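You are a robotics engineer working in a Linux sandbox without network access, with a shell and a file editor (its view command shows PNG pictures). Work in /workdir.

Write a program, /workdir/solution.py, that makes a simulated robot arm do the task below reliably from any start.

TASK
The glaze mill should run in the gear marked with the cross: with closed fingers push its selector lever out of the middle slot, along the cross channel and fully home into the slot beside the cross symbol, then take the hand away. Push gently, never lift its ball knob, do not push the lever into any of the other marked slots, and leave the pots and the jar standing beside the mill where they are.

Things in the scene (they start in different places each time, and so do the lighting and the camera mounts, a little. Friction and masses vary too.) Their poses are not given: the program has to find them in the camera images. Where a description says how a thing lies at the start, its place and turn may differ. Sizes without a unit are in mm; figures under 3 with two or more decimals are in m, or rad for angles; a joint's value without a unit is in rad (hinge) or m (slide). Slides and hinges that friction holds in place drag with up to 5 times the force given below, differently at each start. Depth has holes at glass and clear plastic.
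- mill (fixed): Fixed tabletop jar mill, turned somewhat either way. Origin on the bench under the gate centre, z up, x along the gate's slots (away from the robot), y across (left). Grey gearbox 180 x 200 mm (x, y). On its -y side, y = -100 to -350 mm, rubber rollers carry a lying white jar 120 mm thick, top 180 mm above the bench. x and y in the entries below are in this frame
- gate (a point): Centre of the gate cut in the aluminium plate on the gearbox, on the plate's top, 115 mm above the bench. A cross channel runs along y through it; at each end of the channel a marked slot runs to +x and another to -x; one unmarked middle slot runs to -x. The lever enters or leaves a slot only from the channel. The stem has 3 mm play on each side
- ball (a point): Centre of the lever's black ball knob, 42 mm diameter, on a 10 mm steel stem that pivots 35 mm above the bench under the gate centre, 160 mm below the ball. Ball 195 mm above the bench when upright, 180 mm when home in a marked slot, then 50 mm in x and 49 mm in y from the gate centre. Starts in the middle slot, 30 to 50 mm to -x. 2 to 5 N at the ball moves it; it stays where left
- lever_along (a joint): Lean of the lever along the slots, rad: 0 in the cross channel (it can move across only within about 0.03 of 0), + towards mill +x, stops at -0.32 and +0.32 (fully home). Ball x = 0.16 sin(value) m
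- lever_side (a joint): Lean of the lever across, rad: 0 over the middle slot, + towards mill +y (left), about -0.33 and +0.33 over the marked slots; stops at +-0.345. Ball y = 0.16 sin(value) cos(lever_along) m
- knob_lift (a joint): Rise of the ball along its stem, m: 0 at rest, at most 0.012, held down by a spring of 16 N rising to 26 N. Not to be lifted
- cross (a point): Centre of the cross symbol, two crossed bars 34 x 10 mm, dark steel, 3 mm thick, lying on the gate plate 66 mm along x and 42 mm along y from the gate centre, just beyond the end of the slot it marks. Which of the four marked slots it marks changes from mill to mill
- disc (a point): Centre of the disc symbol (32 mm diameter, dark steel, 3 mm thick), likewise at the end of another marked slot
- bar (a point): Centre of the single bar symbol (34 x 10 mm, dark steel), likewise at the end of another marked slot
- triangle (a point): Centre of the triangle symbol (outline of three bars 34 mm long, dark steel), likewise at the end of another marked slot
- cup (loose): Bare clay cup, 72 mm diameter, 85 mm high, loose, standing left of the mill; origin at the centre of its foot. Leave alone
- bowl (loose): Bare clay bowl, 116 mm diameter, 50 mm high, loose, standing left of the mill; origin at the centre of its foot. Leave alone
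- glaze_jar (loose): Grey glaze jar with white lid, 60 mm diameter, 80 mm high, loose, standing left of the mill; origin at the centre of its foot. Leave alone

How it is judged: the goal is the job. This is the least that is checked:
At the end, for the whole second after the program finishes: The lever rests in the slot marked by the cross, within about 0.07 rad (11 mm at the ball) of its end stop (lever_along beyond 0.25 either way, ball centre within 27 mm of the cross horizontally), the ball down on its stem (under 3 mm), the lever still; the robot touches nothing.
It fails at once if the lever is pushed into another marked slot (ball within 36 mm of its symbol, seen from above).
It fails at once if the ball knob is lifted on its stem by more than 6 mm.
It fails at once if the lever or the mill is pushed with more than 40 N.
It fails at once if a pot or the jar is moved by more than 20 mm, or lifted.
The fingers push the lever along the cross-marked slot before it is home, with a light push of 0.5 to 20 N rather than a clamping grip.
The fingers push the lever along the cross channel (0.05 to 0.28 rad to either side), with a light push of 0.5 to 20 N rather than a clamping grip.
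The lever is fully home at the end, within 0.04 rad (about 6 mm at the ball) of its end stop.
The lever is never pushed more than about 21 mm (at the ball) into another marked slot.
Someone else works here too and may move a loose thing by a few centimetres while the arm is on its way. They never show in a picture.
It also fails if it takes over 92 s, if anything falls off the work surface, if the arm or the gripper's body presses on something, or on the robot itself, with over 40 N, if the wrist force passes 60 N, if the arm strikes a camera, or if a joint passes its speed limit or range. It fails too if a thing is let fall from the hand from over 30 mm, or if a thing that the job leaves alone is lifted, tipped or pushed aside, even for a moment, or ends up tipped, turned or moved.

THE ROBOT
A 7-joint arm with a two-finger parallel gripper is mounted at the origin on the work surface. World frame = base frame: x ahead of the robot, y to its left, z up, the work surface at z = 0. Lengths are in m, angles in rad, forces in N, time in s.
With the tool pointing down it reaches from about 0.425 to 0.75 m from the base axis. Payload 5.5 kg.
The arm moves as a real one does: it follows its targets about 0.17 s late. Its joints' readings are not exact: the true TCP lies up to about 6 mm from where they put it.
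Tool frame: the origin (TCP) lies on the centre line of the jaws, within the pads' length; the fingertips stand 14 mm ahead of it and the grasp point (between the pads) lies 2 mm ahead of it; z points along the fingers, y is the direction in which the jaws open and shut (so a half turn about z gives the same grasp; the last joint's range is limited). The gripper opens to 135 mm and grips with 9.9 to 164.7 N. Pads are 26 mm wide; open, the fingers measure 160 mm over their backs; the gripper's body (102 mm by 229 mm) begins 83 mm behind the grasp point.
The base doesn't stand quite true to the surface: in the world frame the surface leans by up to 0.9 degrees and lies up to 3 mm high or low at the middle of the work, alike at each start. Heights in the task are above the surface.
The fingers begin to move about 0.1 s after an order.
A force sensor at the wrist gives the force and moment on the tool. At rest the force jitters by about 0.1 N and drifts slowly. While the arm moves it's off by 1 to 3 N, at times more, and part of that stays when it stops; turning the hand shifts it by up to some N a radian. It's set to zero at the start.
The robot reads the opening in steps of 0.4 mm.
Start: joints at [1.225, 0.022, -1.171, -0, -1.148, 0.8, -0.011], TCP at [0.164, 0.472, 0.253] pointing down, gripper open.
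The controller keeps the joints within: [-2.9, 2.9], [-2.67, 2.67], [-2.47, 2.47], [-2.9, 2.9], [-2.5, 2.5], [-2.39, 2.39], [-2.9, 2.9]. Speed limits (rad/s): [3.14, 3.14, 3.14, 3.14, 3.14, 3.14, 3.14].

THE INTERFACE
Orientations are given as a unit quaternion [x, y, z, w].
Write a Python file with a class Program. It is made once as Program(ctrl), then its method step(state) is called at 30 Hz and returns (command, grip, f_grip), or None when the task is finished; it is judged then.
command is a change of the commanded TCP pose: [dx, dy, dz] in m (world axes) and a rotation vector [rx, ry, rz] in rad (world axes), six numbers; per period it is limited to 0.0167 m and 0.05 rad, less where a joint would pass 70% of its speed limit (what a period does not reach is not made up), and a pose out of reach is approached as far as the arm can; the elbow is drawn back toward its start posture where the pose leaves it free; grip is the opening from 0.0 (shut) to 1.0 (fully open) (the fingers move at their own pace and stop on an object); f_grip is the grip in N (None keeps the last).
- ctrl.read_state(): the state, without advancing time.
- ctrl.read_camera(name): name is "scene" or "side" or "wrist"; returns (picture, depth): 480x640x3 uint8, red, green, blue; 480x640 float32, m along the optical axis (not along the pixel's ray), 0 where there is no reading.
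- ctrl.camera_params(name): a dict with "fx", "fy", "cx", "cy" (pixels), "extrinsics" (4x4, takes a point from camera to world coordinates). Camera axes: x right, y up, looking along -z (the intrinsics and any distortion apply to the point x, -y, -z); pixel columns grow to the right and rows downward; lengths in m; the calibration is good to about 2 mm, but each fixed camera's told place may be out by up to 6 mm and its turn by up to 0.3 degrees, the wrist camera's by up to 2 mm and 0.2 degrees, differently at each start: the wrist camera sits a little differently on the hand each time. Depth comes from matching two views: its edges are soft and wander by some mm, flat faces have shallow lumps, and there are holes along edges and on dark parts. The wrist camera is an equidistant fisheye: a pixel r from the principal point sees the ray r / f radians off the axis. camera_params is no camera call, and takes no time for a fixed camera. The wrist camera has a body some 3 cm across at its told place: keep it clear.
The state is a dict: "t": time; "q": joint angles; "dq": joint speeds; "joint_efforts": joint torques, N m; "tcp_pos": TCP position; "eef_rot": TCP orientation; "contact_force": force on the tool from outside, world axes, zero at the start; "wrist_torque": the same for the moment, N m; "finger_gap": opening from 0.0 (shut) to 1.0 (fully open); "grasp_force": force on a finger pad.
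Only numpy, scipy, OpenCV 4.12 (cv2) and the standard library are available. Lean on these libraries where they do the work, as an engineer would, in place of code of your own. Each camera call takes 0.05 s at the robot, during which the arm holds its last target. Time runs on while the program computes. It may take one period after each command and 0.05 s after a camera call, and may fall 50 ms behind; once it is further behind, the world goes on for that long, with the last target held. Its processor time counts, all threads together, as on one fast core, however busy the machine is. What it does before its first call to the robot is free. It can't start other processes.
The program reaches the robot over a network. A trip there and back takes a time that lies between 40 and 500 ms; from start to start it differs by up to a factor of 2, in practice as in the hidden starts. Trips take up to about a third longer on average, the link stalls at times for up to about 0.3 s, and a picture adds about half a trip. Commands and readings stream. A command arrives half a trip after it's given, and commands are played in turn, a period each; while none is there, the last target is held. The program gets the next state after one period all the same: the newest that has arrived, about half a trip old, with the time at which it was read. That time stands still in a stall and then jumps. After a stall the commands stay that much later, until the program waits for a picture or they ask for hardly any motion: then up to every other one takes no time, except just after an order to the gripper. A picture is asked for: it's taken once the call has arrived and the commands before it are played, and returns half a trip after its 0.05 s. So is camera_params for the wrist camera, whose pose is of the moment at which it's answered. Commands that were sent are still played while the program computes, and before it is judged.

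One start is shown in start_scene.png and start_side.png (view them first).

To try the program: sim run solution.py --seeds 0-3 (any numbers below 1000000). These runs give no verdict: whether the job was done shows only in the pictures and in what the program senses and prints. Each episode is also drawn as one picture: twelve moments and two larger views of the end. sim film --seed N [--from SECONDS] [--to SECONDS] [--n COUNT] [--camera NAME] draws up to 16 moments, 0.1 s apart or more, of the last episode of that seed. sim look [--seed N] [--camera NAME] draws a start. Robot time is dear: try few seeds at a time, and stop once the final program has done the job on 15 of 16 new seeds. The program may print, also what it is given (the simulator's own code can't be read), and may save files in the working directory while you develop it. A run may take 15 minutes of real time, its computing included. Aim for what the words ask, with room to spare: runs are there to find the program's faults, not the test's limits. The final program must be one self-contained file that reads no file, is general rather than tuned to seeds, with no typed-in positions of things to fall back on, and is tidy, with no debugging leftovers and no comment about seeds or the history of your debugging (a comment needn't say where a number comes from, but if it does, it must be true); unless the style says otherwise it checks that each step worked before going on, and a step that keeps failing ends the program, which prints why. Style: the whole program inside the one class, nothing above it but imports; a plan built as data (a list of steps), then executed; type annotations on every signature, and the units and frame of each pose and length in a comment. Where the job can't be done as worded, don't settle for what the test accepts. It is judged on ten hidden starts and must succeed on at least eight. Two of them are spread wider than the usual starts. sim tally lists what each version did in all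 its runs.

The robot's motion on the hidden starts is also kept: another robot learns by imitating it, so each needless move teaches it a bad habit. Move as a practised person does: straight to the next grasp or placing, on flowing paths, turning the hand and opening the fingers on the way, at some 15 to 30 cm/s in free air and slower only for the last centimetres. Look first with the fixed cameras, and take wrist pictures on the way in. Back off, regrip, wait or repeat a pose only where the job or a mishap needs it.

View /workdir/start_scene.png

View /workdir/start_side.png

```bash
cd /workdir; ls -la; sim --help; sim run --help; sim look --help; sim film --help; nproc; python3 -V
```

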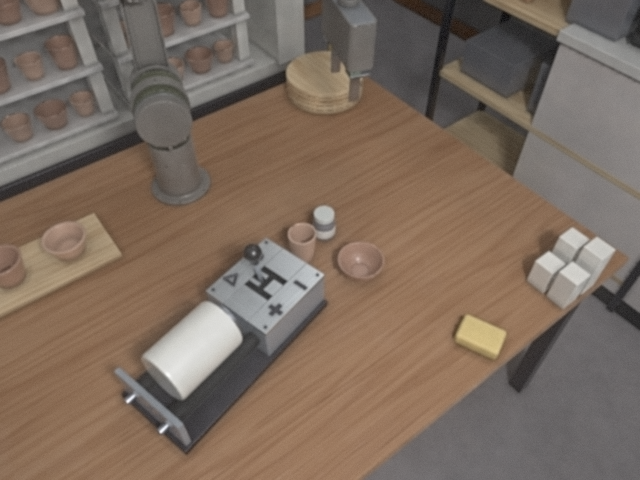

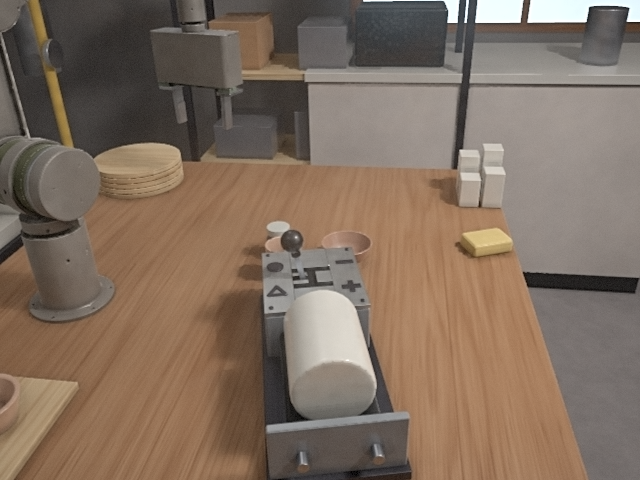

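```text
total 788
drwxr-xr-x  3 agent agent   4096 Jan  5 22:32 .
drwxr-xr-x 23 root  root    4096 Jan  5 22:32 ..
drwxr-xr-x  2 agent agent   4096 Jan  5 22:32 pics
-rw-r--r--  1 agent agent 402071 Jan  1  1970 start_scene.png
-rw-r--r--  1 agent agent 387945 Jan  1  1970 start_side.png
usage: sim [-h] {run,look,film,tally} ...

positional arguments:
  {run,look,film,tally}

options:
  -h, --help            show this help message and exit
usage: sim run [-h] [--seeds SEEDS] [--film] program

positional arguments:
  program

options:
  -h, --help     show this help message and exit
  --seeds SEEDS
  --film
usage: sim look [-h] [--seed SEED] [--camera CAMERA]

options:
  -h, --help       show this help message and exit
  --seed SEED
  --camera CAMERA
usage: sim film [-h] [--seed SEED] [--from START] [--to STOP] [--n N]
                [--camera CAMERA]

options:
  -h, --help       show this help message and exit
  --seed SEED
  --from START
  --to STOP
  --n N
  --camera CAMERA
4
Python 3.13.15
```

```bash
cd /workdir; mkdir -p data dev; cat > dev/probe.py <<'E'
import numpy as np, pickle, time
class Program:
    def __init__(s, ctrl): s.c=ctrl
    def step(s, st):
        d={'st':st}
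        for n in ('scene','side','wrist'):
            d[n]=(*s.c.read_camera(n), s.c.camera_params(n))
            print(n, s.c.read_state()['t'])
        pickle.dump(d,open('data/p_%d.pkl'%time.time_ns(),'wb'))
        return None
E
sim run dev/probe.py --seeds 0-9; ls -la data pics
```

```text
seed 0: ran (1.97 s)
  peaks (forces smoothed over 0.04 s; joint_speed as a share of its limit): {'wrist_N': 0.04, 'joint_speed': 0.0}
  printed:
    scene 0.125
    side 0.3583
    wrist 0.625
seed 1: ran (1.91 s)
  peaks (forces smoothed over 0.04 s; joint_speed as a share of its limit): {'wrist_N': 0.04, 'joint_speed': 0.0}
  printed:
    scene 0.125
    side 0.3
    wrist 0.575
seed 2: ran (2.24 s)
  peaks (forces smoothed over 0.04 s; joint_speed as a share of its limit): {'wrist_N': 0.04, 'joint_speed': 0.0}
  printed:
    scene 0.2417
    side 0.4833
    wrist 0.875
seed 3: ran (1.97 s)
  peaks (forces smoothed over 0.04 s; joint_speed as a share of its limit): {'wrist_N': 0.04, 'joint_speed': 0.0}
  printed:
    scene 0.1417
    side 0.3333
    wrist 0.6167
seed 4: ran (2.02 s)
  peaks (forces smoothed over 0.04 s; joint_speed as a share of its limit): {'wrist_N': 0.04, 'joint_speed': 0.0}
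  printed:
    scene 0.1667
    side 0.3583
    wrist 0.6667
seed 5: ran (2.06 s)
  peaks (forces smoothed over 0.04 s; joint_speed as a share of its limit): {'wrist_N': 0.04, 'joint_speed': 0.0}
  printed:
    scene 0.1167
    side 0.475
    wrist 0.7167
seed 6: ran (1.88 s)
  peaks (forces smoothed over 0.04 s; joint_speed as a share of its limit): {'wrist_N': 0.04, 'joint_speed': 0.0}
  printed:
    scene 0.1333
    side 0.2917
    wrist 0.5417
seed 7: ran (2.1 s)
  peaks (forces smoothed over 0.04 s; joint_speed as a share of its limit): {'wrist_N': 0.04, 'joint_speed': 0.0}
  printed:
    scene 0.1583
    side 0.3917
    wrist 0.75
seed 8: ran (1.83 s)
  peaks (forces smoothed over 0.04 s; joint_speed as a share of its limit): {'wrist_N': 0.04, 'joint_speed': 0.0}
  printed:
    scene 0.125
    side 0.275
    wrist 0.5
seed 9: ran (2.02 s)
  peaks (forces smoothed over 0.04 s; joint_speed as a share of its limit): {'wrist_N': 0.04, 'joint_speed': 0.0}
  printed:
    scene 0.15
    side 0.3583
    wrist 0.675
10 run
data:
total 63048
drwxr-xr-x 2 agent agent    4096 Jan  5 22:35 .
drwxr-xr-x 5 agent agent    4096 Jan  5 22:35 ..
-rw-r--r-- 1 agent agent 6452981 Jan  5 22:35 p_1799188512042463371.pkl
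-rw-r--r-- 1 agent agent 6452981 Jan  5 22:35 p_1799188512201101823.pkl
-rw-r--r-- 1 agent agent 6452981 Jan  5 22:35 p_1799188512372390048.pkl
-rw-r--r-- 1 agent agent 6452981 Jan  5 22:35 p_1799188512742215651.pkl
-rw-r--r-- 1 agent agent 6452981 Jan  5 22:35 p_1799188516102672669.pkl
-rw-r--r-- 1 agent agent 6452981 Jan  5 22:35 p_1799188516144533556.pkl
-rw-r--r-- 1 agent agent 6452981 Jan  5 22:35 p_1799188516184104704.pkl
-rw-r--r-- 1 agent agent 6452981 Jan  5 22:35 p_1799188517321909040.pkl
-rw-r--r-- 1 agent agent 6452981 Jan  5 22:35 p_1799188519487164866.pkl
-rw-r--r-- 1 agent agent 6452981 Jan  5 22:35 p_1799188519697436142.pkl

pics:
total 8
drwxr-xr-x 2 agent agent 4096 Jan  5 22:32 .
drwxr-xr-x 5 agent agent 4096 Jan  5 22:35 ..
```

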